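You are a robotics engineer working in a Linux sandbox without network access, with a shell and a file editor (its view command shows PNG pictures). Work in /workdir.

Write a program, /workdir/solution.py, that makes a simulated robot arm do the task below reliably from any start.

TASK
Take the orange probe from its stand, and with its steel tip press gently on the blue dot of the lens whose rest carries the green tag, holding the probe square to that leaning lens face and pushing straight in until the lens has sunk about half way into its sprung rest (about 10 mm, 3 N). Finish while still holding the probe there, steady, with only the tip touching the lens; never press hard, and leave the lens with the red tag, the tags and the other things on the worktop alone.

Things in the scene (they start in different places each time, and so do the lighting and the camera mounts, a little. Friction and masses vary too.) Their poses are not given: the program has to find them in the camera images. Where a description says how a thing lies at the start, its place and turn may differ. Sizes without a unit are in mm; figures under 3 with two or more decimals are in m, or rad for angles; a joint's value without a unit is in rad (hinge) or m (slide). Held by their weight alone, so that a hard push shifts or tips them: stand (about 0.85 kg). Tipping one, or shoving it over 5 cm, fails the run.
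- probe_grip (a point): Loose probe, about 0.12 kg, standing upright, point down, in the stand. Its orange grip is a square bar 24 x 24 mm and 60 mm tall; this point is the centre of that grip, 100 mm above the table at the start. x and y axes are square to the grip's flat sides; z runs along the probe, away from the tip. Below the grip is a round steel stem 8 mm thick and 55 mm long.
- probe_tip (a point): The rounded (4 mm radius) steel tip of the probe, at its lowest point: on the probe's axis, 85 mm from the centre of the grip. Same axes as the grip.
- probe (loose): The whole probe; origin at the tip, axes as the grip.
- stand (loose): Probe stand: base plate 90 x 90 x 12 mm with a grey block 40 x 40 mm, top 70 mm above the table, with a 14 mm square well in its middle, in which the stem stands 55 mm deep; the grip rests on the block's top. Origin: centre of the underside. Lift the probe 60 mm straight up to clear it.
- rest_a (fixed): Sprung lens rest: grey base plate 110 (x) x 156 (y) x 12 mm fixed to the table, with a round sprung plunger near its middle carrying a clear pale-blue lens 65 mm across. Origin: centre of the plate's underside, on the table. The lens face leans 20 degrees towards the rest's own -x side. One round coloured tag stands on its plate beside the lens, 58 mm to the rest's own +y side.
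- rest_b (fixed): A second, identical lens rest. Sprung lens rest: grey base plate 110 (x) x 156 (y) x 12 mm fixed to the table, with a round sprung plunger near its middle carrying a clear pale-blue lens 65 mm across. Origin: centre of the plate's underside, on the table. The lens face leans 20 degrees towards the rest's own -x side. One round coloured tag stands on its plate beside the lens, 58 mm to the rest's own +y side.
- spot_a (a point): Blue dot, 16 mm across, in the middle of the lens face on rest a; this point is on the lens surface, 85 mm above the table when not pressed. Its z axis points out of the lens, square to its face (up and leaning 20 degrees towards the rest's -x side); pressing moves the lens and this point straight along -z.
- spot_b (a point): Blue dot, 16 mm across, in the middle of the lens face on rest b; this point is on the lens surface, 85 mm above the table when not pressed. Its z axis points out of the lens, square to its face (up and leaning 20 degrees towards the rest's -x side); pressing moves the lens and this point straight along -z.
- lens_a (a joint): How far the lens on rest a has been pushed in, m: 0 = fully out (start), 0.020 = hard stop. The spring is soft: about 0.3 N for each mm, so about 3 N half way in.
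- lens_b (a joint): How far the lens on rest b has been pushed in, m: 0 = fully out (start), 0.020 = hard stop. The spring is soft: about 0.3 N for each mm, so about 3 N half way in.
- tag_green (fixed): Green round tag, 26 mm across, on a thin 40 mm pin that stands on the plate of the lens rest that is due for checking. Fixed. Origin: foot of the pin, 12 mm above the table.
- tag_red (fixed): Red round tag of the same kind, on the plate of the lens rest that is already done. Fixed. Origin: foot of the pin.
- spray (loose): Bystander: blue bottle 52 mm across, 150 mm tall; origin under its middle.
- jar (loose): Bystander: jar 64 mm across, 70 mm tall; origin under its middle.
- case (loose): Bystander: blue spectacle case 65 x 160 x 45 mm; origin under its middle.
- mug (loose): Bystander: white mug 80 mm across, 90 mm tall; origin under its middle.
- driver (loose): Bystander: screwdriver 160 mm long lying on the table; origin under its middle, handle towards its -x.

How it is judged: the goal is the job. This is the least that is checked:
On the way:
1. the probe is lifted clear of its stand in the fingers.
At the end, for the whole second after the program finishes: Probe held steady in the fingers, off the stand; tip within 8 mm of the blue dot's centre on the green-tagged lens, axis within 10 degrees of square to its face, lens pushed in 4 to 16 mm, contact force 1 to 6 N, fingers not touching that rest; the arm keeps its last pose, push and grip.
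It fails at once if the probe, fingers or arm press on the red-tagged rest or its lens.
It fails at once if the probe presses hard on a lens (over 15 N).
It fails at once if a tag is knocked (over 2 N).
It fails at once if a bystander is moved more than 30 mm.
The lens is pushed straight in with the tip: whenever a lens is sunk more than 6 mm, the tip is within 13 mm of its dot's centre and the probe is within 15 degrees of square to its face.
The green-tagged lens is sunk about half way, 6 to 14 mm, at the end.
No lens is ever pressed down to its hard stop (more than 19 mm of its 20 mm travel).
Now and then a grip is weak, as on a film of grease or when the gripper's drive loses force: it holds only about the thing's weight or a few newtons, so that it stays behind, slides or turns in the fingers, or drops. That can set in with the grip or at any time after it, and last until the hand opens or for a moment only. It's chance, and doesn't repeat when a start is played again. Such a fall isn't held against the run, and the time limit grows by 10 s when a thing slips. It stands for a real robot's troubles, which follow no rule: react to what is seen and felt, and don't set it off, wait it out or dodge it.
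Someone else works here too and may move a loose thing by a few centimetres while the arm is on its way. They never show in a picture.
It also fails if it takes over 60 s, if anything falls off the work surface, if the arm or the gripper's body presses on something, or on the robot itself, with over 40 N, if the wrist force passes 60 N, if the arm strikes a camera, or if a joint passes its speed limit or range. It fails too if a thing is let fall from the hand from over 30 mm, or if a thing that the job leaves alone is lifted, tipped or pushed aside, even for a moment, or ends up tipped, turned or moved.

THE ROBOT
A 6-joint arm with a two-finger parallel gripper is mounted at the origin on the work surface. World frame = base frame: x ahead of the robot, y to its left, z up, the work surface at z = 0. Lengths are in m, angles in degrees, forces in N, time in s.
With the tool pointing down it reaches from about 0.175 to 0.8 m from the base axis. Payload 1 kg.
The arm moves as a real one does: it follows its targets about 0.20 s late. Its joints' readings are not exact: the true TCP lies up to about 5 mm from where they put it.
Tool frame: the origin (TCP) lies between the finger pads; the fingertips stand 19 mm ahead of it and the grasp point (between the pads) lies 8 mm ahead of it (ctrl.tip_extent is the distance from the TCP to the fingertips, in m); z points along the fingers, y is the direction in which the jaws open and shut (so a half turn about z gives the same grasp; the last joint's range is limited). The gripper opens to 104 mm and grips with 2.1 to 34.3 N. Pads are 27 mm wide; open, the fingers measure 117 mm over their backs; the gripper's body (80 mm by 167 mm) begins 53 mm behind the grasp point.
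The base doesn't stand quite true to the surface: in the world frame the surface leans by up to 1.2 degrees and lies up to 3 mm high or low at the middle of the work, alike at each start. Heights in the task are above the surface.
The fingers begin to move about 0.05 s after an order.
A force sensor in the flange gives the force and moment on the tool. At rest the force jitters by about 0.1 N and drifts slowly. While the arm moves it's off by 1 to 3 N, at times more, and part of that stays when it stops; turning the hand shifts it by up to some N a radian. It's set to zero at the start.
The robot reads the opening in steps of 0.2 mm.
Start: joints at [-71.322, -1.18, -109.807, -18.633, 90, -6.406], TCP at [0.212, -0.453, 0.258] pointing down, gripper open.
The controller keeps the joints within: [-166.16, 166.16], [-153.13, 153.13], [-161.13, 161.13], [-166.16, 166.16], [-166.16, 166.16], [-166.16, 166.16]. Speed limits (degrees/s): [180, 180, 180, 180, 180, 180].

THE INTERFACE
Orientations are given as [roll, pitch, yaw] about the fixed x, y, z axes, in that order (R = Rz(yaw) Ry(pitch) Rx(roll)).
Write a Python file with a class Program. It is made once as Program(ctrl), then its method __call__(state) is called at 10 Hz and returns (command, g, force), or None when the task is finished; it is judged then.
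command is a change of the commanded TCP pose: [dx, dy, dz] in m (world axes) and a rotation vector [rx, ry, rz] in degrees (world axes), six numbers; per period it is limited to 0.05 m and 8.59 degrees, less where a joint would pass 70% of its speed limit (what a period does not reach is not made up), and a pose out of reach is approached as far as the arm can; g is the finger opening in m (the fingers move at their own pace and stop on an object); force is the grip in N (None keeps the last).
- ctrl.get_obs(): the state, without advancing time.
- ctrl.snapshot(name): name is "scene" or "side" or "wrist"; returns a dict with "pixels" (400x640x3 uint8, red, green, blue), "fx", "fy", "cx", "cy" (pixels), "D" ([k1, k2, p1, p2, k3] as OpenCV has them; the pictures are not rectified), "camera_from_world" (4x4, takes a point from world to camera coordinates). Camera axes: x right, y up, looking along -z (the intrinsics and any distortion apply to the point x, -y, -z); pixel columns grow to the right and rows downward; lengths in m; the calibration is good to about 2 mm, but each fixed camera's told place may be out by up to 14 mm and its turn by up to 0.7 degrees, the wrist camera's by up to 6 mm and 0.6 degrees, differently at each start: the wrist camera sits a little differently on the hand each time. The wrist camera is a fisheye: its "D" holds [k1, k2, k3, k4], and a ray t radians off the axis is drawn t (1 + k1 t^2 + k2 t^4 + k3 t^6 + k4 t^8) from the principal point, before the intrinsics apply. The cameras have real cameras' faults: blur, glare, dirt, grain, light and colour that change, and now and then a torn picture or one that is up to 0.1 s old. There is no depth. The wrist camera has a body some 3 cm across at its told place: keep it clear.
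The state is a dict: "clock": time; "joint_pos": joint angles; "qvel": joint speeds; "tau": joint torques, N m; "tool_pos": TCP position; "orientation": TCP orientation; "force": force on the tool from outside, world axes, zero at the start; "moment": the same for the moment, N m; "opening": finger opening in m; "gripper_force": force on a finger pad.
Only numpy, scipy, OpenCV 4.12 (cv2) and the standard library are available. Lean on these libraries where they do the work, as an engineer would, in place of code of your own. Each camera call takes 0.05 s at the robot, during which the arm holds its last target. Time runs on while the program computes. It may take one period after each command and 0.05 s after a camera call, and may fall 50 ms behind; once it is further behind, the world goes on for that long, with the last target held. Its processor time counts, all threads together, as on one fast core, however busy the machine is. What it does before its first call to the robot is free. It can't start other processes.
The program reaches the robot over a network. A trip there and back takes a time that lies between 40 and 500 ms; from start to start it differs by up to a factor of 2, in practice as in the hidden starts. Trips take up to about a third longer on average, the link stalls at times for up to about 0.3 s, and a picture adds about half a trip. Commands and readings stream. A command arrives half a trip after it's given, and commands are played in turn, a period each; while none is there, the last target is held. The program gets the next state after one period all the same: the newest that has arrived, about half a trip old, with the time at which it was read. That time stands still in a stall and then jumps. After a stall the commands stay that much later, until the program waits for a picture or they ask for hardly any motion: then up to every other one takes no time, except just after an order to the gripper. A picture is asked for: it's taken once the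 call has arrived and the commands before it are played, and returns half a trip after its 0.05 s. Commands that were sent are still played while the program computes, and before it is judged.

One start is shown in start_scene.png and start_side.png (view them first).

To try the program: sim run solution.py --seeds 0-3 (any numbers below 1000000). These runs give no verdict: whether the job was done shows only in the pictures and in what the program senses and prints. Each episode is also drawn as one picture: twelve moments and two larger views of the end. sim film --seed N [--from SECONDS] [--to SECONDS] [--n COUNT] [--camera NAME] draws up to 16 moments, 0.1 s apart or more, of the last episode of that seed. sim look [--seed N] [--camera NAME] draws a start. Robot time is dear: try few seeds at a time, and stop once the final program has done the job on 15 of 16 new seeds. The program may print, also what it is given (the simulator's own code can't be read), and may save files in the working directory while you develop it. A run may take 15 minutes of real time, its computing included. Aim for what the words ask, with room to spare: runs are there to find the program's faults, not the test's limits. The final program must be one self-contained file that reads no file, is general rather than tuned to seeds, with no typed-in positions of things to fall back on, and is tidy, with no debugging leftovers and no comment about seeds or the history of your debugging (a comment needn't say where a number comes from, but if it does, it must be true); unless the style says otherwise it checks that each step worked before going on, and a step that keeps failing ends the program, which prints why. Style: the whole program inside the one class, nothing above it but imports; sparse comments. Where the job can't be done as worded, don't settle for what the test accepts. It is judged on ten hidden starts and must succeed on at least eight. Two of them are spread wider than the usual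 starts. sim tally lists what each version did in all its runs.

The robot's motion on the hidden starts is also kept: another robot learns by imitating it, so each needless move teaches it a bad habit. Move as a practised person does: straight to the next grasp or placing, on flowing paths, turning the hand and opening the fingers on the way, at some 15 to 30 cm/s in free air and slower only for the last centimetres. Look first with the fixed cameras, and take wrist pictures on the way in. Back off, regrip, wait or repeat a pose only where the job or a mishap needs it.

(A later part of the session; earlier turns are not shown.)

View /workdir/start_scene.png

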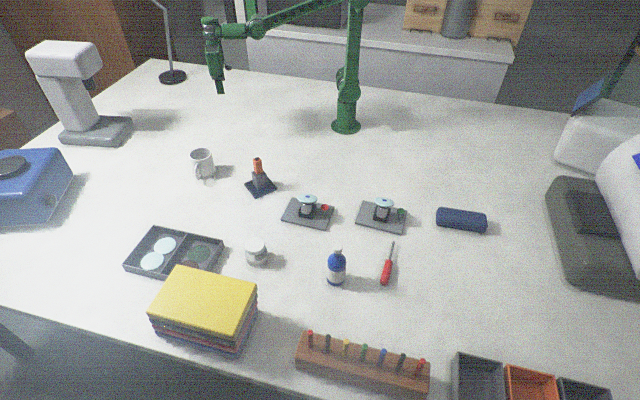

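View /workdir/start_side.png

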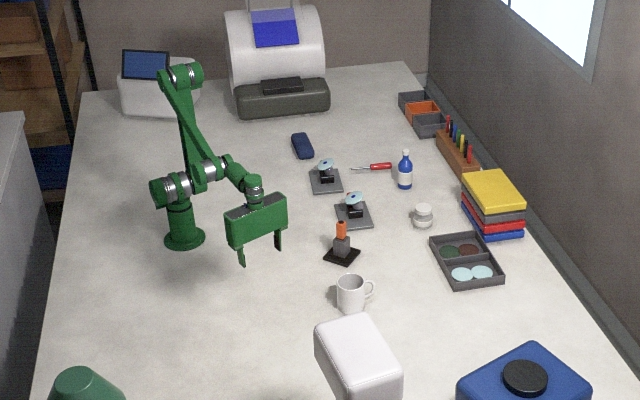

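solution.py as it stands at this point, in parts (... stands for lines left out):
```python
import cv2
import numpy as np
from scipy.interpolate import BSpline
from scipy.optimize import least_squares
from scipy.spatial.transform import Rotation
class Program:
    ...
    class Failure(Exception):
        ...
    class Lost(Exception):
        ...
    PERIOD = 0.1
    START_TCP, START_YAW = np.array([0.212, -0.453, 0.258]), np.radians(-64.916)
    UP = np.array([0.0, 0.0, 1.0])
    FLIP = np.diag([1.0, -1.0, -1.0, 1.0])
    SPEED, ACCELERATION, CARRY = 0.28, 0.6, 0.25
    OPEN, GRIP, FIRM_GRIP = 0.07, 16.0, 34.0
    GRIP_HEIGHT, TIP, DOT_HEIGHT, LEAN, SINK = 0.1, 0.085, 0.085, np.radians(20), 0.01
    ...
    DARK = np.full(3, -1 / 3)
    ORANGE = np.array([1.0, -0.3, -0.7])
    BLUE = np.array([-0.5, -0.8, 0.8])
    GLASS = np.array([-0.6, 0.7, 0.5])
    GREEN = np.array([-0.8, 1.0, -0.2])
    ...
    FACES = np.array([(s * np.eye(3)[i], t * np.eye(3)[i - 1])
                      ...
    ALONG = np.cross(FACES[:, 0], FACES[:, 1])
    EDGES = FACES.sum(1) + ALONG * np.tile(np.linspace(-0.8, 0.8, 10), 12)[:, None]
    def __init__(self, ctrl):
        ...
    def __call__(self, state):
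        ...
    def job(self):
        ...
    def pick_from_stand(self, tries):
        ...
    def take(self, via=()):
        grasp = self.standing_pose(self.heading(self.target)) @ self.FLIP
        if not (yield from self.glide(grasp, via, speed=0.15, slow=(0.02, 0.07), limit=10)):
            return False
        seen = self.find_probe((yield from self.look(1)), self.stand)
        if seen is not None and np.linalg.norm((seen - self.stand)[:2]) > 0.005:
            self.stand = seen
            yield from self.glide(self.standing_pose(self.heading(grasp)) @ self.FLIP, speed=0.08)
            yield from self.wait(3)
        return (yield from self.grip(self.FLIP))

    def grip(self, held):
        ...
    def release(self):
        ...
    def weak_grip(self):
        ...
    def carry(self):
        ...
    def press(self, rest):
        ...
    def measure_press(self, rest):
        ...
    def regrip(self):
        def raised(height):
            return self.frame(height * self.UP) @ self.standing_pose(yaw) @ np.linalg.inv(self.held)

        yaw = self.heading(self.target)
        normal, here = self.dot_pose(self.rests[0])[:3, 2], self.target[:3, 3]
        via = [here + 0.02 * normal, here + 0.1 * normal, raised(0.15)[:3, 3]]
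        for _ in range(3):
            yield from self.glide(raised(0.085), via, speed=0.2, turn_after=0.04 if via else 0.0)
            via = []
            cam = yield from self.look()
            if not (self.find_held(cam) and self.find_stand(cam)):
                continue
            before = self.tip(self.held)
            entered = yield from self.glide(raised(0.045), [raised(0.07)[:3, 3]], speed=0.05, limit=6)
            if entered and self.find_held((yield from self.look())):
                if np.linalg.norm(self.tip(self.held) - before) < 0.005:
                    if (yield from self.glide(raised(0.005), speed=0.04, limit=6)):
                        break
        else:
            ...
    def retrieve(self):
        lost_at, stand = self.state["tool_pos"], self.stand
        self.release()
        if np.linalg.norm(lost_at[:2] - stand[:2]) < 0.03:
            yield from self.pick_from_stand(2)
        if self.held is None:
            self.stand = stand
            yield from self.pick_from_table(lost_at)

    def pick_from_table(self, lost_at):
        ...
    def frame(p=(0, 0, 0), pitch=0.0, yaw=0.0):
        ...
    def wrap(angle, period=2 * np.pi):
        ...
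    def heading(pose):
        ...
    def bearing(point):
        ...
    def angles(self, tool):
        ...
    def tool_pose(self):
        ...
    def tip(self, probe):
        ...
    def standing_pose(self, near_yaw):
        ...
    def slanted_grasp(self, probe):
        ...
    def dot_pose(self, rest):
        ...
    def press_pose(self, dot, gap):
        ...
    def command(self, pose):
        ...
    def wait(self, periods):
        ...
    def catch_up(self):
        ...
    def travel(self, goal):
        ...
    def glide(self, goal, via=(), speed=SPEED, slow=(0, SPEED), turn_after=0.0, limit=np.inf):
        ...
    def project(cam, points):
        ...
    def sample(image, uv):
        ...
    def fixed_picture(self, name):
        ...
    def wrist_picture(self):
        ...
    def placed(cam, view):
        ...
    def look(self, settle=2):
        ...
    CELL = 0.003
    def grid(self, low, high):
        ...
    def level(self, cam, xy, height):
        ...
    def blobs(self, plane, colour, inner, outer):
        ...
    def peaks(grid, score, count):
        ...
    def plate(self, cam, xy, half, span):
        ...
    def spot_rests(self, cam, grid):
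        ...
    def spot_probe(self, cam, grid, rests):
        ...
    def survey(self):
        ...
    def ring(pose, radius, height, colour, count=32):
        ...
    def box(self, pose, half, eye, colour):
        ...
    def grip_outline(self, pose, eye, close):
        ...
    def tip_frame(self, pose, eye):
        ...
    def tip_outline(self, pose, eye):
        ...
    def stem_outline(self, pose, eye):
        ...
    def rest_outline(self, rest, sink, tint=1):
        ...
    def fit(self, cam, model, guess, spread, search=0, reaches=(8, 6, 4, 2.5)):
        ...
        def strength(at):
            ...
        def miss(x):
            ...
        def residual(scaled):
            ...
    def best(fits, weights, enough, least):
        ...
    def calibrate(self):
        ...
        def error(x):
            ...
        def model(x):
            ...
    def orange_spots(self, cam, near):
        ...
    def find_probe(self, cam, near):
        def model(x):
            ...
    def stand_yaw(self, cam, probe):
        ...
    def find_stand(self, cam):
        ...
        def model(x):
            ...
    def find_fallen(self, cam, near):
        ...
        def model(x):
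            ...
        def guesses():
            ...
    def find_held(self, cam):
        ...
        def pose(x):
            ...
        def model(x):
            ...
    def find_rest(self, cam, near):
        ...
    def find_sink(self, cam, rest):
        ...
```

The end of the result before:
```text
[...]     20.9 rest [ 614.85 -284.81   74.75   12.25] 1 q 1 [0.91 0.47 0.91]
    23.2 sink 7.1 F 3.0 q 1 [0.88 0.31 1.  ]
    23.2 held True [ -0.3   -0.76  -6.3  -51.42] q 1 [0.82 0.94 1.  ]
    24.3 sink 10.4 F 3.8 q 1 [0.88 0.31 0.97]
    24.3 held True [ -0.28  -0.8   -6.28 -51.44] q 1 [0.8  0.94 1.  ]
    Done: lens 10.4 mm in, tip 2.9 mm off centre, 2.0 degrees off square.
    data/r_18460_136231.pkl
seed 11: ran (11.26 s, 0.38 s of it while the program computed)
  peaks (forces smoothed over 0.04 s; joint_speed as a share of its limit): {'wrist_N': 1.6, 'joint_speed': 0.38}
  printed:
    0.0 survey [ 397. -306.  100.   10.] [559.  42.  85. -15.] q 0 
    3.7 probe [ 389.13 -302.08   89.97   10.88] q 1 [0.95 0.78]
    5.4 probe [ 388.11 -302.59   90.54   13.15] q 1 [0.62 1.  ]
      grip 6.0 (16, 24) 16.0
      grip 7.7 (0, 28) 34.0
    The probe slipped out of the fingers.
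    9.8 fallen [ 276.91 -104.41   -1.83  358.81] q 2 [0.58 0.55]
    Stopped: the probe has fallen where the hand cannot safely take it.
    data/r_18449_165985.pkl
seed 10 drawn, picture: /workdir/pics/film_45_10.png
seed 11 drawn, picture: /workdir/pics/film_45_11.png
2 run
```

```bash
cd /workdir; python3 - <<'E'
s=open('solution.py').read()
def rep(a,b):
    global s
    assert a in s,a
    s=s.replace(a,b)
rep('''            self.stand = seen
            yield from self.glide(self.standing''','''            self.stand = seen
            if abs((seen[:3] - grasp[:3, 3]) @ grasp[:3, 1]) > self.OPEN / 2 - 0.012:
                return False
            yield from self.glide(self.standing''')
rep('''            if entered and self.find_held((yield from self.look())):
                if np.linalg.norm(self.tip(self.held) - before) < 0.005:
                    if (yield from self.glide(raised(0.005), speed=0.04, limit=6)):
                        break
''','''            if not (entered and self.find_held((yield from self.look()))):
                continue
            snagged = np.linalg.norm(self.tip(self.held) - before) > 0.005
            if not snagged and (yield from self.glide(raised(0.005), speed=0.04, limit=6)):
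                break
''')
open('solution.py','w').write(s)
E
cat solution.py devtail.py > dev.py
for v in "a .022 .2" "b .03 -.12"; do set -- $v; (cat dev.py; cat <<E
    def take(s,via=()):
        yield from s.glide(s.standing_pose(s.heading(s.target))@s.frame((0,0,$2),$3)@s.FLIP,via[:1],speed=.1)
        yield from s.wait(4)
        return (yield from s.grip(s.FLIP))
E
) > inj_slid_$1.py; done; sim run inj_slid_a.py --seeds 110; sim run inj_slid_b.py --seeds 111
```

```text
seed 110: ran (14.09 s, 0.82 s of it while the program computed)
  peaks (forces smoothed over 0.04 s; joint_speed as a share of its limit): {'wrist_N': 2.14, 'joint_speed': 0.19}
  printed:
    0.0 survey [ 628. -177.  100.  -25.] [610. 357.  85.   5.] q 0 
    4.2 probe [ 610.87 -193.13   89.53  -21.72] q 1 [0.8 1. ]
      grip 6.4 (16, 24) 16.0
    10.0 held True [  4.01  -0.21 -19.01 -10.95] q 15 [0.7  1.   0.09]
    10.0 rest [592.25 356.35  86.05   7.09] 1 q 1 [0.73 0.   1.  ]
    12.6 sink 9.0 F 3.0 q 1 [0.8  0.81 1.  ]
    12.6 held True [  4.13  -0.26 -18.81 -11.03] q 1 [0.7  0.94 0.18]
    Done: lens 9.0 mm in, tip 1.2 mm off centre, 0.3 degrees off square.
    data/r_18488_152666.pkl
seed 110 drawn, picture: /workdir/pics/film_46_110.png
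1 run
seed 111: ran (15.3 s, 0.53 s of it while the program computed)
  peaks (forces smoothed over 0.04 s; joint_speed as a share of its limit): {'wrist_N': 2.12, 'joint_speed': 0.18}
  printed:
    0.0 survey [ 595. -327.  100.   -5.] [565. 306.  85.  15.] q 0 
    4.1 probe [ 585.55 -342.15   90.34    0.41] q 1 [0.88 0.97]
      grip 6.0 (16, 24) 16.0
    9.9 held True [ -4.37   0.04 -30.88   6.52] q 4 [0.78 1.   0.  ]
    9.9 rest [567.94 305.56  84.98  16.11] 1 q 1 [0.89 1.   1.  ]
    12.1 sink 11.1 F 3.4 q 1 [0.73 0.56 1.  ]
    12.1 held True [ -5.62   0.15 -33.67   6.37] q 1 [0.75 0.94 0.36]
    13.0 sink 11.7 F 3.6 q 1 [0.73 0.59 1.  ]
    13.0 held True [ -6.08   0.14 -34.88   6.01] q 1 [0.8  0.94 0.36]
      grip 13.1 (34, 24) 34.0
    13.8 sink 11.7 F 3.3 q 1 [0.72 0.59 1.  ]
    13.8 held True [ -5.82   0.15 -34.33   6.02] q 1 [0.75 0.94 0.27]
    Done: lens 11.7 mm in, tip 0.3 mm off centre, 0.5 degrees off square.
    data/r_18501_159959.pkl
seed 111 drawn, picture: /workdir/pics/film_47_111.png
1 run
```

```bash
cd /workdir; sim run solution.py --seeds 2000-2007
```

```text
seed 2000: ran (13.57 s, 0.53 s of it while the program computed)
  peaks (forces smoothed over 0.04 s; joint_speed as a share of its limit): {'wrist_N': 1.94, 'joint_speed': 0.35}
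  printed:
    Done: lens 9.0 mm in, tip 0.6 mm off centre, 0.4 degrees off square.
seed 2001: ran (13.14 s, 0.36 s of it while the program computed)
  peaks (forces smoothed over 0.04 s; joint_speed as a share of its limit): {'wrist_N': 1.9, 'joint_speed': 0.2}
  printed:
    Done: lens 10.3 mm in, tip 0.1 mm off centre, 0.1 degrees off square.
seed 2002: ran (12.02 s, 0.39 s of it while the program computed)
  peaks (forces smoothed over 0.04 s; joint_speed as a share of its limit): {'wrist_N': 1.8, 'joint_speed': 0.5}
  printed:
    Done: lens 9.2 mm in, tip 0.4 mm off centre, 0.1 degrees off square.
seed 2003: ran (12.93 s, 0.39 s of it while the program computed)
  peaks (forces smoothed over 0.04 s; joint_speed as a share of its limit): {'wrist_N': 2.24, 'joint_speed': 0.19}
  printed:
    Done: lens 9.7 mm in, tip 0.9 mm off centre, 0.1 degrees off square.
seed 2004: ran (18.98 s, 0.47 s of it while the program computed)
  peaks (forces smoothed over 0.04 s; joint_speed as a share of its limit): {'wrist_N': 2.61, 'joint_speed': 0.44}
  printed:
    The probe slipped out of the fingers.
    Done: lens 10.9 mm in, tip 0.5 mm off centre, 0.5 degrees off square.
seed 2005: ran (12.04 s, 0.37 s of it while the program computed)
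  peaks (forces smoothed over 0.04 s; joint_speed as a share of its limit): {'wrist_N': 2.11, 'joint_speed': 0.25}
  printed:
    Done: lens 8.5 mm in, tip 0.3 mm off centre, 0.2 degrees off square.
seed 2006: ran (13.42 s, 0.42 s of it while the program computed)
  peaks (forces smoothed over 0.04 s; joint_speed as a share of its limit): {'wrist_N': 2.15, 'joint_speed': 0.27}
  printed:
    Done: lens 10.1 mm in, tip 0.2 mm off centre, 0.4 degrees off square.
seed 2007: ran (18.11 s, 0.44 s of it while the program computed)
  peaks (forces smoothed over 0.04 s; joint_speed as a share of its limit): {'wrist_N': 2.37, 'joint_speed': 0.35}
  printed:
    The probe slipped out of the fingers.
    Done: lens 10.6 mm in, tip 0.2 mm off centre, 0.0 degrees off square.
seed 2000 drawn, picture: /workdir/pics/film_55_2000.png
seed 2001 drawn, picture: /workdir/pics/film_55_2001.png
seed 2002 drawn, picture: /workdir/pics/film_55_2002.png
seed 2003 drawn, picture: /workdir/pics/film_55_2003.png
seed 2004 drawn, picture: /workdir/pics/film_55_2004.png
seed 2005 drawn, picture: /workdir/pics/film_55_2005.png
seed 2006 drawn, picture: /workdir/pics/film_55_2006.png
seed 2007 drawn, picture: /workdir/pics/film_55_2007.png
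8 run
```

```bash
cd /workdir; sim film --seed 2004 --from 6.5 --to 13.5 --n 16 --camera side; sim film --seed 2007 --from 5.5 --to 13 --n 16 --camera wrist
```

View /workdir/pics/film_55_2004.png

```text
picture: /workdir/pics/part_1_2004.png
picture: /workdir/pics/part_2_2007.png
```

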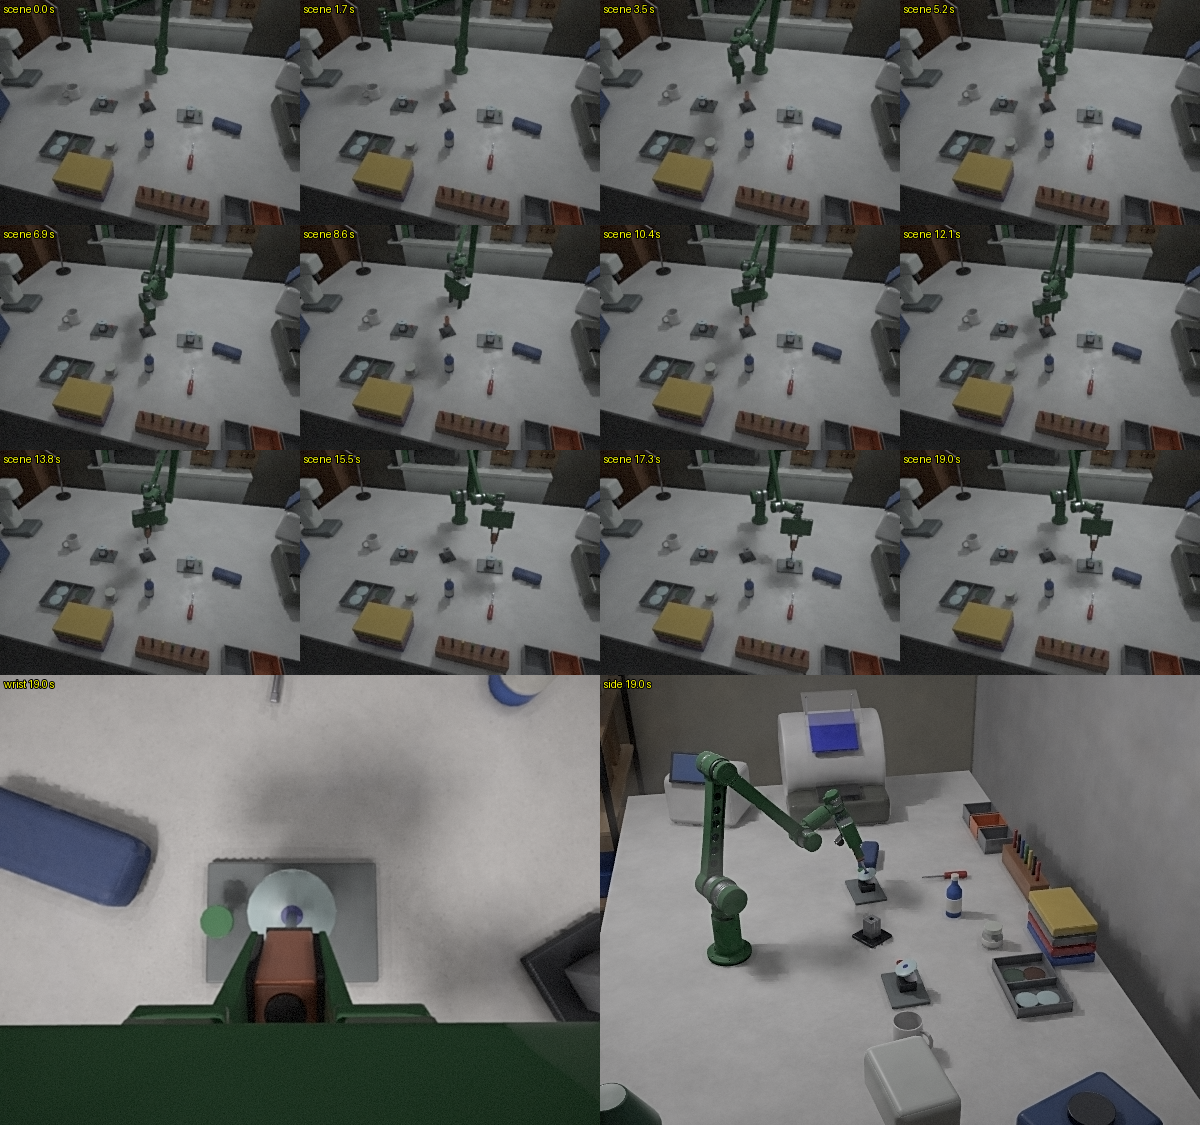

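View /workdir/pics/part_2_2007.png

```bash
cd /workdir; sed -n 345,700p solution.py
```

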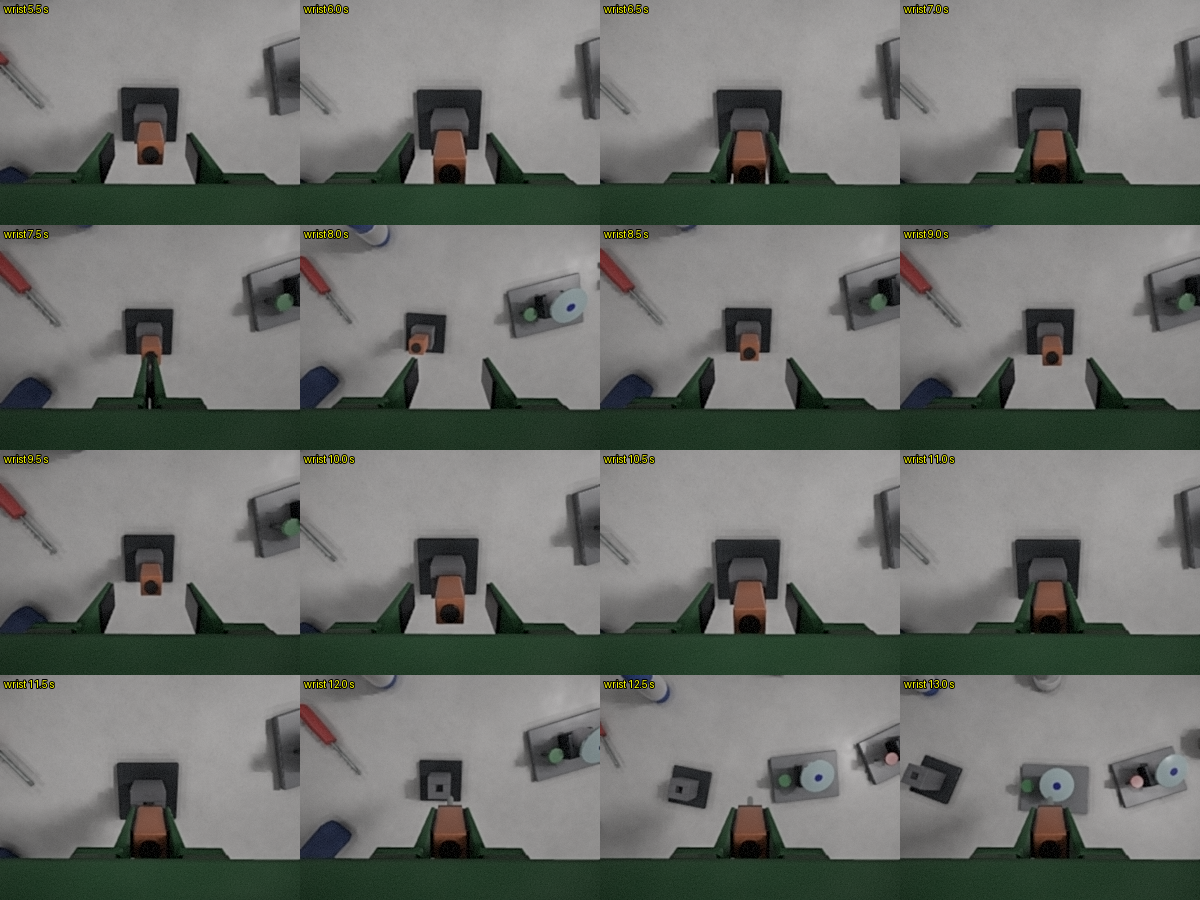

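```text
        turn = self.angles(goal) - angles
        speed = min(speed, 0.8 * (length - turn_after) / (np.linalg.norm(turn) + 1e-9))
        s = (np.arange(400) + 0.5) * length / 400
        braking = np.minimum(length - s, np.maximum(length - slow[0] - s, 0) + slow[1] ** 2 / (2 * self.ACCELERATION))
        pace = np.minimum(speed, np.sqrt(2 * self.ACCELERATION * np.minimum(s, braking)))
        times = np.r_[0, np.cumsum(length / 400 / pace)]
        ticks = np.linspace(0, times[-1], int(np.ceil(times[-1] / self.PERIOD)) + 1)[1:]
        for done in np.interp(ticks, times, np.linspace(0, length, 401)):
            if np.linalg.norm(self.state["force"] - force) > limit:
                return False
            u = np.clip((done - turn_after) / (length - turn_after), 0, 1)
            pose = self.frame([np.interp(done, arc, axis) for axis in path.T])
            pose[:3, :3] = Rotation.from_euler("xyz", angles + turn * u * u * (3 - 2 * u)).as_matrix()
            yield self.command(pose @ self.FLIP)
        return True

    # Pictures

    @staticmethod
    def project(cam, points):
        view, D = cam["camera_from_world"], cam["D"]
        p = points @ view[:3, :3].T + view[:3, 3]
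        xy = p[..., :2] * [1, -1] / np.maximum(-p[..., 2:], 1e-3)
        r2 = (xy * xy).sum(-1, keepdims=True) + 1e-12
        if len(D) == 4:
            t = np.arctan(np.sqrt(r2))
            gain = t * np.polyval([*D[::-1], 1], t * t) / np.sqrt(r2)
        else:
            gain = np.polyval([D[4], D[1], D[0], 1], r2)
        return xy * gain * [cam["fx"], cam["fy"]] + [cam["cx"], cam["cy"]]

    @staticmethod
    def sample(image, uv):
        return cv2.remap(image, uv.astype(np.float32), None, cv2.INTER_LINEAR, borderMode=cv2.BORDER_REPLICATE)

    def fixed_picture(self, name):
        cam = dict(self.ctrl.snapshot(name))
        pixels = cam["pixels"]
        table = cv2.medianBlur(cv2.resize(pixels, None, fx=0.25, fy=0.25, interpolation=cv2.INTER_AREA), 25)
        table = cv2.resize(cv2.blur(table.astype(np.float32), (5, 5)), pixels.shape[1::-1])
        cam["image"] = cv2.GaussianBlur(pixels.astype(np.float32), (0, 0), 0.6) / (table + 1)
        return cam

    def wrist_picture(self):
        cam = dict(self.ctrl.snapshot("wrist"))
        self.state = self.ctrl.get_obs()
        image = cv2.GaussianBlur(cv2.medianBlur(cam["pixels"], 3).astype(np.float32), (0, 0), 0.7)
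        cam["image"] = image / (np.median(image[:300:6, ::6], axis=(0, 1)) + 1)
        return cam

    @staticmethod
    def placed(cam, view):
        return dict(cam, camera_from_world=view, eye=np.linalg.inv(view)[:3, 3])

    def look(self, settle=2):
        yield from self.wait(settle)
        cam = self.wrist_picture()
        yield from self.catch_up()
        cam["tool"] = np.linalg.inv(cam["camera_from_world"]) @ self.told_mount
        return self.placed(cam, self.mount @ np.linalg.inv(cam["tool"]))

    # Rough places, from colour blobs on level planes

    CELL = 0.003

    def grid(self, low, high):
        return np.stack(np.meshgrid(*(np.arange(a, b, self.CELL) for a, b in zip(low, high)), indexing="ij"), -1)

    def level(self, cam, xy, height):
        points = np.concatenate([xy, np.full(xy.shape[:-1] + (1,), height)], -1)
        return self.sample(cam["image"], self.project(cam, points))

    def blobs(self, plane, colour, inner, outer):
        tint = plane @ np.float32(colour)
        return cv2.GaussianBlur(tint, (0, 0), inner / self.CELL) - cv2.GaussianBlur(tint, (0, 0), outer / self.CELL)

    @staticmethod
    def peaks(grid, score, count):
        top = (score == cv2.dilate(score, np.ones((21, 21)))) & (score > 0)
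        order = np.argsort(-score[top])[:count]
        return list(zip(grid[top][order], score[top][order]))

    def plate(self, cam, xy, half, span):
        """Contrast, centre and yaw of the dark rectangle that fits best near xy."""
        t, one = np.linspace(-0.85, 0.85, 7), np.ones(7)
        rim = np.r_[np.c_[one, t], np.c_[-one, t], np.c_[t, one], np.c_[t, -one]]
        pairs = rim * half + np.multiply.outer([0.005, -0.005], np.trunc(rim))
        centres = self.grid(xy - 0.012, xy + 0.013).reshape(-1, 1, 1, 2)
        yaws = np.radians(np.arange(-span, span, 5))
        points = np.array([centres + pairs @ self.frame(yaw=yaw)[:2, :2].T for yaw in yaws])
        grey = self.level(cam, points.reshape(len(yaws), -1, 2), 0.008).mean(-1).reshape(points.shape[:-1])
        contrast = np.clip((grey[:, :, 0] - grey[:, :, 1]) / 0.3, -1, 1).mean(-1)
        i, j = np.unravel_index(contrast.argmax(), contrast.shape)
        return contrast[i, j], centres[j, 0, 0], yaws[i]

    def spot_rests(self, cam, grid):
        face = self.level(cam, grid, self.DOT_HEIGHT)
        dots = self.blobs(face, (-0.6, -0.9, 1), 0.004, 0.01).clip(0)
        glass = self.blobs(face, (-1, 0.7, 0.5), 0.014, 0.04).clip(0)
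        tags = self.blobs(self.level(cam, grid, 0.054), self.GREEN, 0.006, 0.02)
        found = []
        for xy, strength in self.peaks(grid, np.sqrt(dots * glass), 6):
            contrast, _, yaw = self.plate(cam, xy, (0.055, 0.078), 90)
            tints = []
            for side in (0.058, -0.058):
                near = np.r_[0, tags[np.linalg.norm(grid - xy - side * self.frame(yaw=yaw)[:2, 1], axis=-1) < 0.014]]
                tints.append(near[np.abs(near).argmax()])
            turned = int(abs(tints[1]) > abs(tints[0]) + 0.06)
            score = min(strength / 0.07, 1) * (contrast + 2 * min(abs(tints[turned]), 0.1))
            found.append((score, tints[turned], np.r_[xy, self.DOT_HEIGHT, self.wrap(yaw + np.pi * turned)]))
        found = sorted((f for f in found if f[0] > 0.35), key=lambda f: -f[0])[:2]
        found.sort(key=lambda f: -f[1])
        if found and (found[0][1] > 0.07 or found[0][1] > max(found[-1][1] + 0.08, -0.05)):
            return [f[2] for f in found]
        return None

    def spot_probe(self, cam, grid, rests):
        orange = np.minimum(*(self.blobs(self.level(cam, grid, z), self.ORANGE, 0.009, 0.03) for z in (0.09, 0.115)))
        best, probe = 0.3, None
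        for xy, strength in self.peaks(grid, orange, 6):
            if all(np.linalg.norm(xy - rest[:2]) > 0.085 for rest in rests):
                contrast, centre, yaw = self.plate(cam, xy, (0.045, 0.045), 45)
                score = min(strength / 0.08, 1) * contrast
                if score > best:
                    best, probe = score, np.r_[centre, self.GRIP_HEIGHT, yaw]
        return probe

    def survey(self):
        grid = self.grid((0.1, -0.6), (0.82, 0.6))
        rests = None
        for name in ("scene", "side") * 3:
            cam = self.fixed_picture(name)
            rests = rests or self.spot_rests(cam, grid)
            probe = rests and self.spot_probe(cam, grid, rests)
            if probe is not None:
                return probe, rests
        raise self.Failure(f"the fixed cameras do not show the {'probe' if rests else 'green-tagged rest'}")

    # Exact poses, from outlines fitted to the wrist picture.
    # An outline is (points, anticlockwise tangents, colour weights); zero weights hide a point.

    @staticmethod
    def ring(pose, radius, height, colour, count=32):
        angle = np.arange(count)[:, None] * 2 * np.pi / count
        c, s = np.cos(angle), np.sin(angle)
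        x, y, z, p = pose[:3].T
        return p + height * z + radius * (c * x + s * y), c * y - s * x, np.broadcast_to(colour, (count, 3))

    def box(self, pose, half, eye, colour):
        axes, centre = pose[:3, :3], pose[:3, 3]
        outline = (self.FACES @ ((eye - centre) @ axes / half) > 1) @ [1, -1]
        return (self.EDGES * half) @ axes.T + centre, self.ALONG @ axes.T, np.outer(outline, colour)

    def grip_outline(self, pose, eye, close):
        """The orange bar and its cap. From close by the gripper's body hides the far half of the top."""
        axes, centre = pose[:3, :3], pose[:3, 3]
        view = (eye - centre) @ axes[:, :2]
        bar = self.box(pose, (0.0117, 0.0117, 0.0267), eye, self.ORANGE)
        if close:
            bar[2][(self.EDGES[:, 2] == 1) & (self.EDGES[:, :2] @ view < 0)] = 0
        rim, tangents, _ = self.ring(pose, 0.0077, 0.0267, 0)
        far = (rim - centre) @ axes[:, :2] @ view < 0
        return [bar, (rim + np.outer(far, 0.0033 * axes[:, 2]), tangents, np.outer(~(far & close), -self.ORANGE))]

    def tip_frame(self, pose, eye):
        """At the centre of the rounded tip, with z towards the eye and x across the stem."""
        centre = self.tip(pose) + 0.004 * pose[:3, 2]
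        ray = (eye - centre) / np.linalg.norm(eye - centre)
        side = np.cross(ray, pose[:3, 2])
        side /= np.linalg.norm(side)
        return np.c_[side, np.cross(ray, side), ray, centre]

    def tip_outline(self, pose, eye):
        return [part[:11] for part in self.ring(self.tip_frame(pose, eye), 0.004, 0, self.ORANGE, 20)]

    def stem_outline(self, pose, eye):
        side, _, _, centre = self.tip_frame(pose, eye).T
        sign, along = np.tile([1, -1], 10)[:, None], np.linspace(0, 0.042, 20)[:, None]
        return centre + along * pose[:3, 2] + 0.004 * sign * side, -sign * pose[:3, 2], np.tile(self.DARK, (20, 1))

    def rest_outline(self, rest, sink, tint=1):
        dot = self.dot_pose(rest)
        tag = self.frame(rest[:3], yaw=rest[3]) @ self.frame((0, 0.058, -0.03))
        return [self.ring(dot, 0.03225, -0.0055 - sink, self.GLASS, 64), self.ring(dot, 0.0078, -sink, self.BLUE),
                self.ring(tag, 0.0126, 0, tint * self.GREEN)]

    def fit(self, cam, model, guess, spread, search=0, reaches=(8, 6, 4, 2.5)):
        """Returns the parameters that lay model(x) on the picture's edges, and the share found of each outline."""
        x = guess = np.array(guess, float)

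        def strength(at):
            step = self.sample(cam["image"], at - normal) - self.sample(cam["image"], at + normal)
            return np.einsum("ijk,jk->ij", step, colours[used].astype(np.float32))

        def miss(x):
            drawn = self.project(cam, np.concatenate([part[0] for part in model(x)])[used])
            return ((drawn - found) * normal).sum(1)

        def residual(scaled):
            m = miss(guess + scaled * spread)[seen] / (0.25 * reach)
            return np.r_[np.sign(m) * np.sqrt(np.log1p(m * m)), scaled]

        for reach in reaches:
            parts = model(x)
            points, tangents, colours = (np.concatenate(a) for a in zip(*parts))
            used = colours.any(1)
            uv = self.project(cam, points[used])
            normal = (self.project(cam, (points + 1e-4 * tangents)[used]) - uv) @ [[0, 1], [-1, 0]]
            normal /= np.linalg.norm(normal, axis=1, keepdims=True) + 1e-12
            if search:
                shifts = np.mgrid[-search:search + 1:2, -search:search + 1:2].T.reshape(-1, 1, 2)
                uv, search = uv + shifts[np.sqrt(strength(uv + shifts).clip(0.01, 1)).sum(1).argmax()], 0
            offsets = np.arange(-reach, reach + 0.01, 0.125)
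            profile = cv2.GaussianBlur(strength(uv + offsets[:, None, None] * normal), (1, 17), 0)
            offset = offsets[profile.argmax(0)]
            found, seen = uv + offset[:, None] * normal, (profile.max(0) > 0.025) & (np.abs(offset) < reach)
            x = guess + spread * least_squares(residual, (x - guess) / spread, method="lm", ftol=2e-3, max_nfev=60).x
        owner = np.repeat(np.arange(len(parts)), [len(part[0]) for part in parts])[used]
        return x, np.bincount(owner, seen & (np.abs(miss(x)) < 1.3)) / np.bincount(owner)

    @staticmethod
    def best(fits, weights, enough, least):
        result = None
        for x, shares in fits:
            score = np.average(shares, weights=weights)
            if score > least:
                result, least = x, score
            if score > enough:
                break
        return result

    def calibrate(self):
        """Finds how the wrist camera sits on the hand from the outline of the open fingers."""
        h = self.state["opening"] / 2
        lines = np.array([[(0.0122, h, 0.019), (-0.0122, h, 0.019)], [(-0.0122, h, 0.019), (-0.0122, h, -0.005)],
                          [(0.0135, h + 0.0083, -0.025), (0.0135, h + 0.0056, 0.019)]])
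        lines = np.r_[lines, lines[:, ::-1] * [1, -1, 1]].repeat(12, 0)
        tangents = lines[:, 1] - lines[:, 0]
        points = lines[:, 0] + tangents * np.tile(np.linspace(0.1, 0.9, 12), 6)[:, None]

        def error(x):
            pose = self.frame(cam["eye"] + x[:3])
            pose[:3, :3] = cv2.Rodrigues(x[3:])[0]
            return pose @ self.frame(-cam["eye"])

        def model(x):
            pose = error(x)
            return [(points @ pose[:3, :3].T + pose[:3, 3], tangents, np.broadcast_to(self.DARK, points.shape))]

        for least in (0.75, 0.6, 0.45, 0.45):
            cam = self.wrist_picture()
            self.told_mount = cam["camera_from_world"] @ self.tool_pose()
            cam = self.placed(cam, self.told_mount)
            x, shares = self.fit(cam, model, np.zeros(6), np.full(6, 0.003), search=30)
            if shares[0] > least:
                self.mount = self.told_mount @ error(x)
                return
        raise self.Failure("the wrist camera does not show the fingers")

    def orange_spots(self, cam, near):
        grid = self.grid(near[:2] - 0.1, near[:2] + 0.1)
        orange = self.blobs(self.level(cam, grid, near[2]), self.ORANGE, 0.01, 0.025)
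        return [xy for xy, strength in self.peaks(grid, orange, 2) if strength > 0.02]

    def find_probe(self, cam, near):
        def model(x):
            return self.grip_outline(self.frame(x[:3], yaw=x[3]), cam["eye"], cam["tool"][2, 3] < near[2] + 0.03)

        fits = (self.fit(cam, model, np.r_[xy, near[2], near[3] + turn], np.r_[0.02, 0.02, 0.005, 0.4], 16)
                for xy in self.orange_spots(cam, near) for turn in (0, 0.5, -0.5))
        return self.best(fits, (2, 1), 0.7, 0.55)

    def stand_yaw(self, cam, probe):
        """Sharpens the probe's yaw with the longer edges of the stand's plate, if the two are square."""
        line = np.arange(-0.055, 0.055, 0.0007)
        patch = np.stack(np.meshgrid(line, line), -1)
        yaws, middle, contrast = probe[3] + np.radians(np.arange(-7, 7.1, 0.5)), np.abs(line) < 0.037, []
        for yaw in yaws:
            grey = self.level(cam, probe[:2] + patch @ self.frame(yaw=yaw)[:2, :2].T, probe[2] - 0.088)[..., 1]
            contrast.append(sum((np.gradient(g[middle].mean(0))[~middle] ** 2).sum() for g in (grey, grey.T)))
        best = np.argmax(contrast)
        return yaws[best] if 0 < best < len(yaws) - 1 and contrast[best] > 1.5 * min(contrast) else probe[3]

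    def find_stand(self, cam):
        """Checks that the empty stand is where it was, and follows it if it has been moved."""
        def model(x):
            plate, well = (self.frame(np.r_[x[:2], self.stand[2] + z], yaw=x[2]) for z in (-0.094, -0.03))
            parts = (self.box(plate, (0.045, 0.045, 0.006), cam["eye"], self.DARK),
                     self.box(well, (0.007, 0.007, 1e-4), cam["eye"], self.DARK))
            return [[a[self.ALONG[:, 2] == 0] for a in part] for part in parts]

        x, shares = self.fit(cam, model, self.stand[[0, 1, 3]], np.r_[0.03, 0.03, 0.1], 70)
        if shares.mean() < 0.25:
            return False
        if np.linalg.norm(x[:2] - self.stand[:2]) > 0.004:
            self.stand = np.r_[x[:2], self.stand[2], x[2]]
        return True

    def find_fallen(self, cam, near):
        """The lying probe's place and the heading of its tip."""
        def model(x):
            pose = self.frame(x[:3], -np.pi / 2, x[3])
            return [self.grip_outline(pose, cam["eye"], False)[0], self.stem_outline(pose, cam["eye"])]

        def guesses():
            for xy, _ in self.peaks(grid, self.blobs(plane, self.ORANGE, 0.012, 0.04), 4):
                tint = plane @ self.ORANGE * (np.linalg.norm(grid - xy, axis=-1) < 0.05)
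                mask = tint > 0.5 * tint.max()
                if mask.sum() > 50:
                    axis = np.linalg.eigh(np.cov(grid[mask].T))[1][:, 1]
                    for turn in (0, np.pi):
                        yield np.r_[grid[mask].mean(0), near[2], np.arctan2(axis[1], axis[0]) + turn]

        grid = self.grid(near[:2] - 0.25, near[:2] + 0.25)
        plane = self.level(cam, grid, near[2])
        fits = (self.fit(cam, model, guess, np.r_[0.02, 0.02, 0.003, 0.3], 10) for guess in guesses())
        return self.best(fits, (1, 1), 0.9, 0.5)

    def find_held(self, cam):
        """Updates the probe's pose in the fingers, in which it can slide and turn."""
        def pose(x):
            return self.FLIP @ self.frame(x[:3], x[3])

        def model(x):
            probe = pose(x) @ self.frame(yaw=x[4])
            return [*self.grip_outline(probe, cam["eye"], True), self.tip_outline(probe, cam["eye"])]

        cam = self.placed(cam, self.mount)
        last = self.FLIP @ self.held
        guesses = (np.r_[last[0, 3], 0, last[2, 3] + slide, np.arctan2(last[0, 2], last[2, 2]) + turn, 0]
                   for turn in (0, 0.25, -0.25) for slide in (0, 0.01, -0.01, -0.022, 0.022, -0.035))
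        fits = (self.fit(cam, model, guess, np.r_[0.006, 0.001, 0.01, 0.1, 0.02], 14) for guess in guesses)
        x = self.best(fits, (6, 3, 1), 0.65, 0.4)
        if x is not None:
            self.held = pose(x)
        return x is not None

    def find_rest(self, cam, near):
        """The rest's pose and its tag: 1 green, -1 red, 0 not seen."""
        rest = None
        for tint in (1, -1):
            x, shares = self.fit(cam, lambda x: self.rest_outline(x, 0, tint), near, np.r_[0.04, 0.04, 0.012, 0.3],
                                 70, (14, 8, 4, 2.5))
            if shares[0] > 0.35:
                rest = x
                if shares[2] > 0.55:
                    return rest, tint
        return rest, 0

    def find_sink(self, cam, rest):
        """How far the lens has moved in, measured against its fixed tag."""
        fits = (self.fit(cam, lambda x: self.rest_outline(np.r_[x[:3], rest[3]], x[3]), np.r_[rest[:3], sink],
                         np.r_[0.001, 0.001, 0.0005, 0.02]) for sink in (self.SINK, 0))
        x = self.best(fits, (2, 1, 2), 0.6, 0.4)
        return None if x is None else x[3]
```

```bash
cd /workdir; sed -i 's/lost_at\[:2\] - stand\[:2\]) < 0.03/lost_at[:2] - stand[:2]) < 0.09/; s/# Exact poses, from/# Fine poses, from/' solution.py; sim run solution.py --seeds 3000-3007 | grep -v drawn
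```

```text
seed 3000: ran (16.81 s, 0.42 s of it while the program computed)
  peaks (forces smoothed over 0.04 s; joint_speed as a share of its limit): {'wrist_N': 2.0, 'joint_speed': 0.25}
  printed:
    The probe slipped out of the fingers.
    Done: lens 8.4 mm in, tip 0.2 mm off centre, 0.2 degrees off square.
seed 3001: ran (14.35 s, 0.41 s of it while the program computed)
  peaks (forces smoothed over 0.04 s; joint_speed as a share of its limit): {'wrist_N': 1.98, 'joint_speed': 0.21}
  printed:
    Done: lens 9.9 mm in, tip 0.5 mm off centre, 0.1 degrees off square.
seed 3002: ran (13.66 s, 0.36 s of it while the program computed)
  peaks (forces smoothed over 0.04 s; joint_speed as a share of its limit): {'wrist_N': 1.89, 'joint_speed': 0.27}
  printed:
    Done: lens 9.2 mm in, tip 0.9 mm off centre, 0.3 degrees off square.
seed 3003: ran (12.49 s, 0.38 s of it while the program computed)
  peaks (forces smoothed over 0.04 s; joint_speed as a share of its limit): {'wrist_N': 2.1, 'joint_speed': 0.36}
  printed:
    Done: lens 10.2 mm in, tip 0.3 mm off centre, 0.1 degrees off square.
seed 3004: ran (15.72 s, 0.33 s of it while the program computed)
  peaks (forces smoothed over 0.04 s; joint_speed as a share of its limit): {'wrist_N': 2.57, 'joint_speed': 0.3}
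  printed:
    Done: lens 10.4 mm in, tip 0.7 mm off centre, 0.4 degrees off square.
seed 3005: ran (13.04 s, 0.37 s of it while the program computed)
  peaks (forces smoothed over 0.04 s; joint_speed as a share of its limit): {'wrist_N': 2.67, 'joint_speed': 0.2}
  printed:
    Done: lens 10.0 mm in, tip 0.4 mm off centre, 0.0 degrees off square.
seed 3006: ran (13.25 s, 0.38 s of it while the program computed)
  peaks (forces smoothed over 0.04 s; joint_speed as a share of its limit): {'wrist_N': 2.33, 'joint_speed': 0.2}
  printed:
    Done: lens 9.9 mm in, tip 0.5 mm off centre, 0.2 degrees off square.
seed 3007: ran (12.87 s, 0.38 s of it while the program computed)
  peaks (forces smoothed over 0.04 s; joint_speed as a share of its limit): {'wrist_N': 1.85, 'joint_speed': 0.24}
  printed:
    Done: lens 9.9 mm in, tip 0.4 mm off centre, 0.0 degrees off square.
8 run
```

```bash
cd /workdir; sim run solution.py --seeds 3008-3015 | grep -v drawn; python3 - <<'E'
import cv2,glob,numpy as np
ims=[]
for s in range(3000,3016):
    a=cv2.imread(glob.glob(f'pics/film_*_{s}.png')[0]);w=cv2.resize(a[815:1045,185:415],(300,300));w=np.clip(w*(200/np.percentile(w,97)),0,255).astype(np.uint8)
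    b=cv2.resize(a[740:1040,790:990],(200,300));im=np.hstack([w,b]);cv2.putText(im,str(s),(4,16),0,.55,(0,0,255),2);ims.append(im)
cv2.imwrite('a.png',np.vstack([np.hstack(ims[i:i+4]) for i in range(0,16,4)]))
E
sim tally
```

View /workdir/a.png

```text
seed 3008: ran (14.79 s, 0.39 s of it while the program computed)
  peaks (forces smoothed over 0.04 s; joint_speed as a share of its limit): {'wrist_N': 2.48, 'joint_speed': 0.21}
  printed:
    Done: lens 10.0 mm in, tip 0.1 mm off centre, 0.1 degrees off square.
seed 3009: ran (12.72 s, 0.37 s of it while the program computed)
  peaks (forces smoothed over 0.04 s; joint_speed as a share of its limit): {'wrist_N': 2.3, 'joint_speed': 0.2}
  printed:
    Done: lens 8.9 mm in, tip 1.0 mm off centre, 0.3 degrees off square.
seed 3010: ran (12.09 s, 0.38 s of it while the program computed)
  peaks (forces smoothed over 0.04 s; joint_speed as a share of its limit): {'wrist_N': 1.93, 'joint_speed': 0.25}
  printed:
    Done: lens 8.2 mm in, tip 0.6 mm off centre, 0.2 degrees off square.
seed 3011: ran (12.89 s, 0.38 s of it while the program computed)
  peaks (forces smoothed over 0.04 s; joint_speed as a share of its limit): {'wrist_N': 2.27, 'joint_speed': 0.46}
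  printed:
    Done: lens 10.2 mm in, tip 0.5 mm off centre, 0.2 degrees off square.
seed 3012: ran (12.11 s, 0.41 s of it while the program computed)
  peaks (forces smoothed over 0.04 s; joint_speed as a share of its limit): {'wrist_N': 2.53, 'joint_speed': 0.2}
  printed:
    Done: lens 11.0 mm in, tip 0.2 mm off centre, 0.2 degrees off square.
seed 3013: ran (14.0 s, 0.37 s of it while the program computed)
  peaks (forces smoothed over 0.04 s; joint_speed as a share of its limit): {'wrist_N': 1.81, 'joint_speed': 0.24}
  printed:
    Done: lens 9.8 mm in, tip 0.1 mm off centre, 0.3 degrees off square.
seed 3014: ran (15.69 s, 0.49 s of it while the program computed)
  peaks (forces smoothed over 0.04 s; joint_speed as a share of its limit): {'wrist_N': 2.1, 'joint_speed': 0.23}
  printed:
    Done: lens 9.5 mm in, tip 0.4 mm off centre, 0.2 degrees off square.
seed 3015: ran (12.98 s, 0.46 s of it while the program computed)
  peaks (forces smoothed over 0.04 s; joint_speed as a share of its limit): {'wrist_N': 1.85, 'joint_speed': 0.32}
  printed:
    Done: lens 8.6 mm in, tip 0.5 mm off centre, 0.1 degrees off square.
8 run
versions 1-4: 23 runs
version 5, dev.py: 8 runs, on seeds 4-11; peak wrist force 2 N, highest fall 0 mm, largest shift of a thing to be left alone 0 mm
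version 6, inj_stay.py: 1 runs, on seeds 6; peak wrist force 2 N, highest fall 0 mm, largest shift of a thing to be left alone 0 mm
version 7, inj_drop.py: 2 runs, on seeds 7-8; peak wrist force 11 N, highest fall 125 mm, largest shift of a thing to be left alone 0 mm
version 8, dev.py: 4 runs, on seeds 107,128,146,150; peak wrist force 3 N, highest fall 0 mm, largest shift of a thing to be left alone 0 mm
version 9, inj_move.py: 1 runs, on seeds 103; peak wrist force 1 N, highest fall 0 mm, largest shift of a thing to be left alone 0 mm
version 10, inj_move.py: 1 runs, on seeds 103; peak wrist force 2 N, highest fall 2 mm, largest shift of a thing to be left alone 0 mm
version 11, inj_weak.py: 3 runs, on seeds 107-109; peak wrist force 3 N, highest fall 3 mm, largest shift of a thing to be left alone 0 mm
version 12, inj_drop.py: 2 runs, on seeds 10-11; peak wrist force 2 N, highest fall 126 mm, largest shift of a thing to be left alone 0 mm
version 13, inj_slid_a.py: 1 runs, on seeds 110; peak wrist force 2 N, highest fall 0 mm, largest shift of a thing to be left alone 0 mm
version 14, inj_slid_b.py: 1 runs, on seeds 111; peak wrist force 2 N, highest fall 0 mm, largest shift of a thing to be left alone 0 mm
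version 15, solution.py: 8 runs, on seeds 2000-2007; peak wrist force 3 N, highest fall 0 mm, largest shift of a thing to be left alone 0 mm
version 16, solution.py as it stands: 16 runs, on seeds 3000-3015; peak wrist force 3 N, highest fall 0 mm, largest shift of a thing to be left alone 0 mm
```

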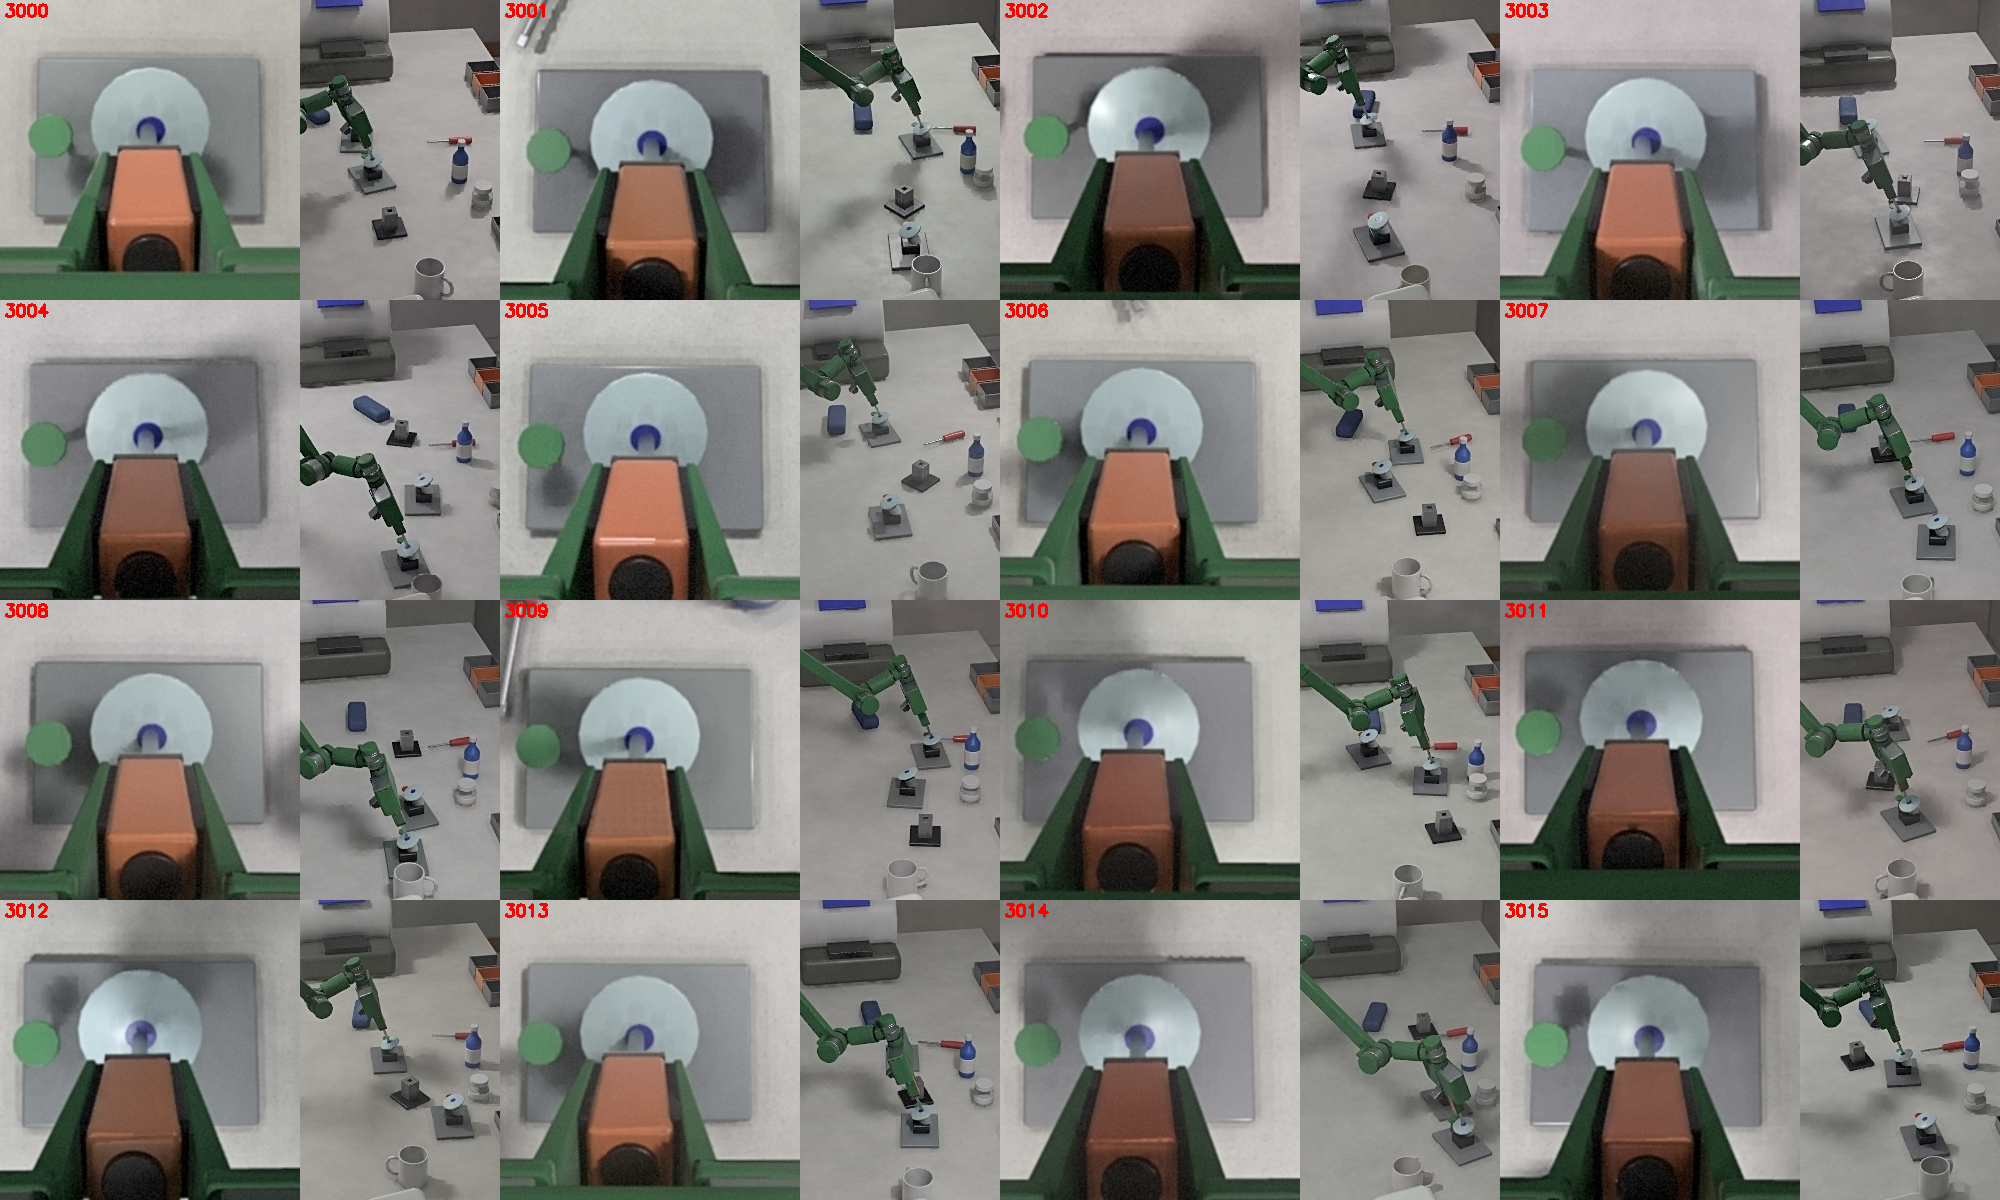

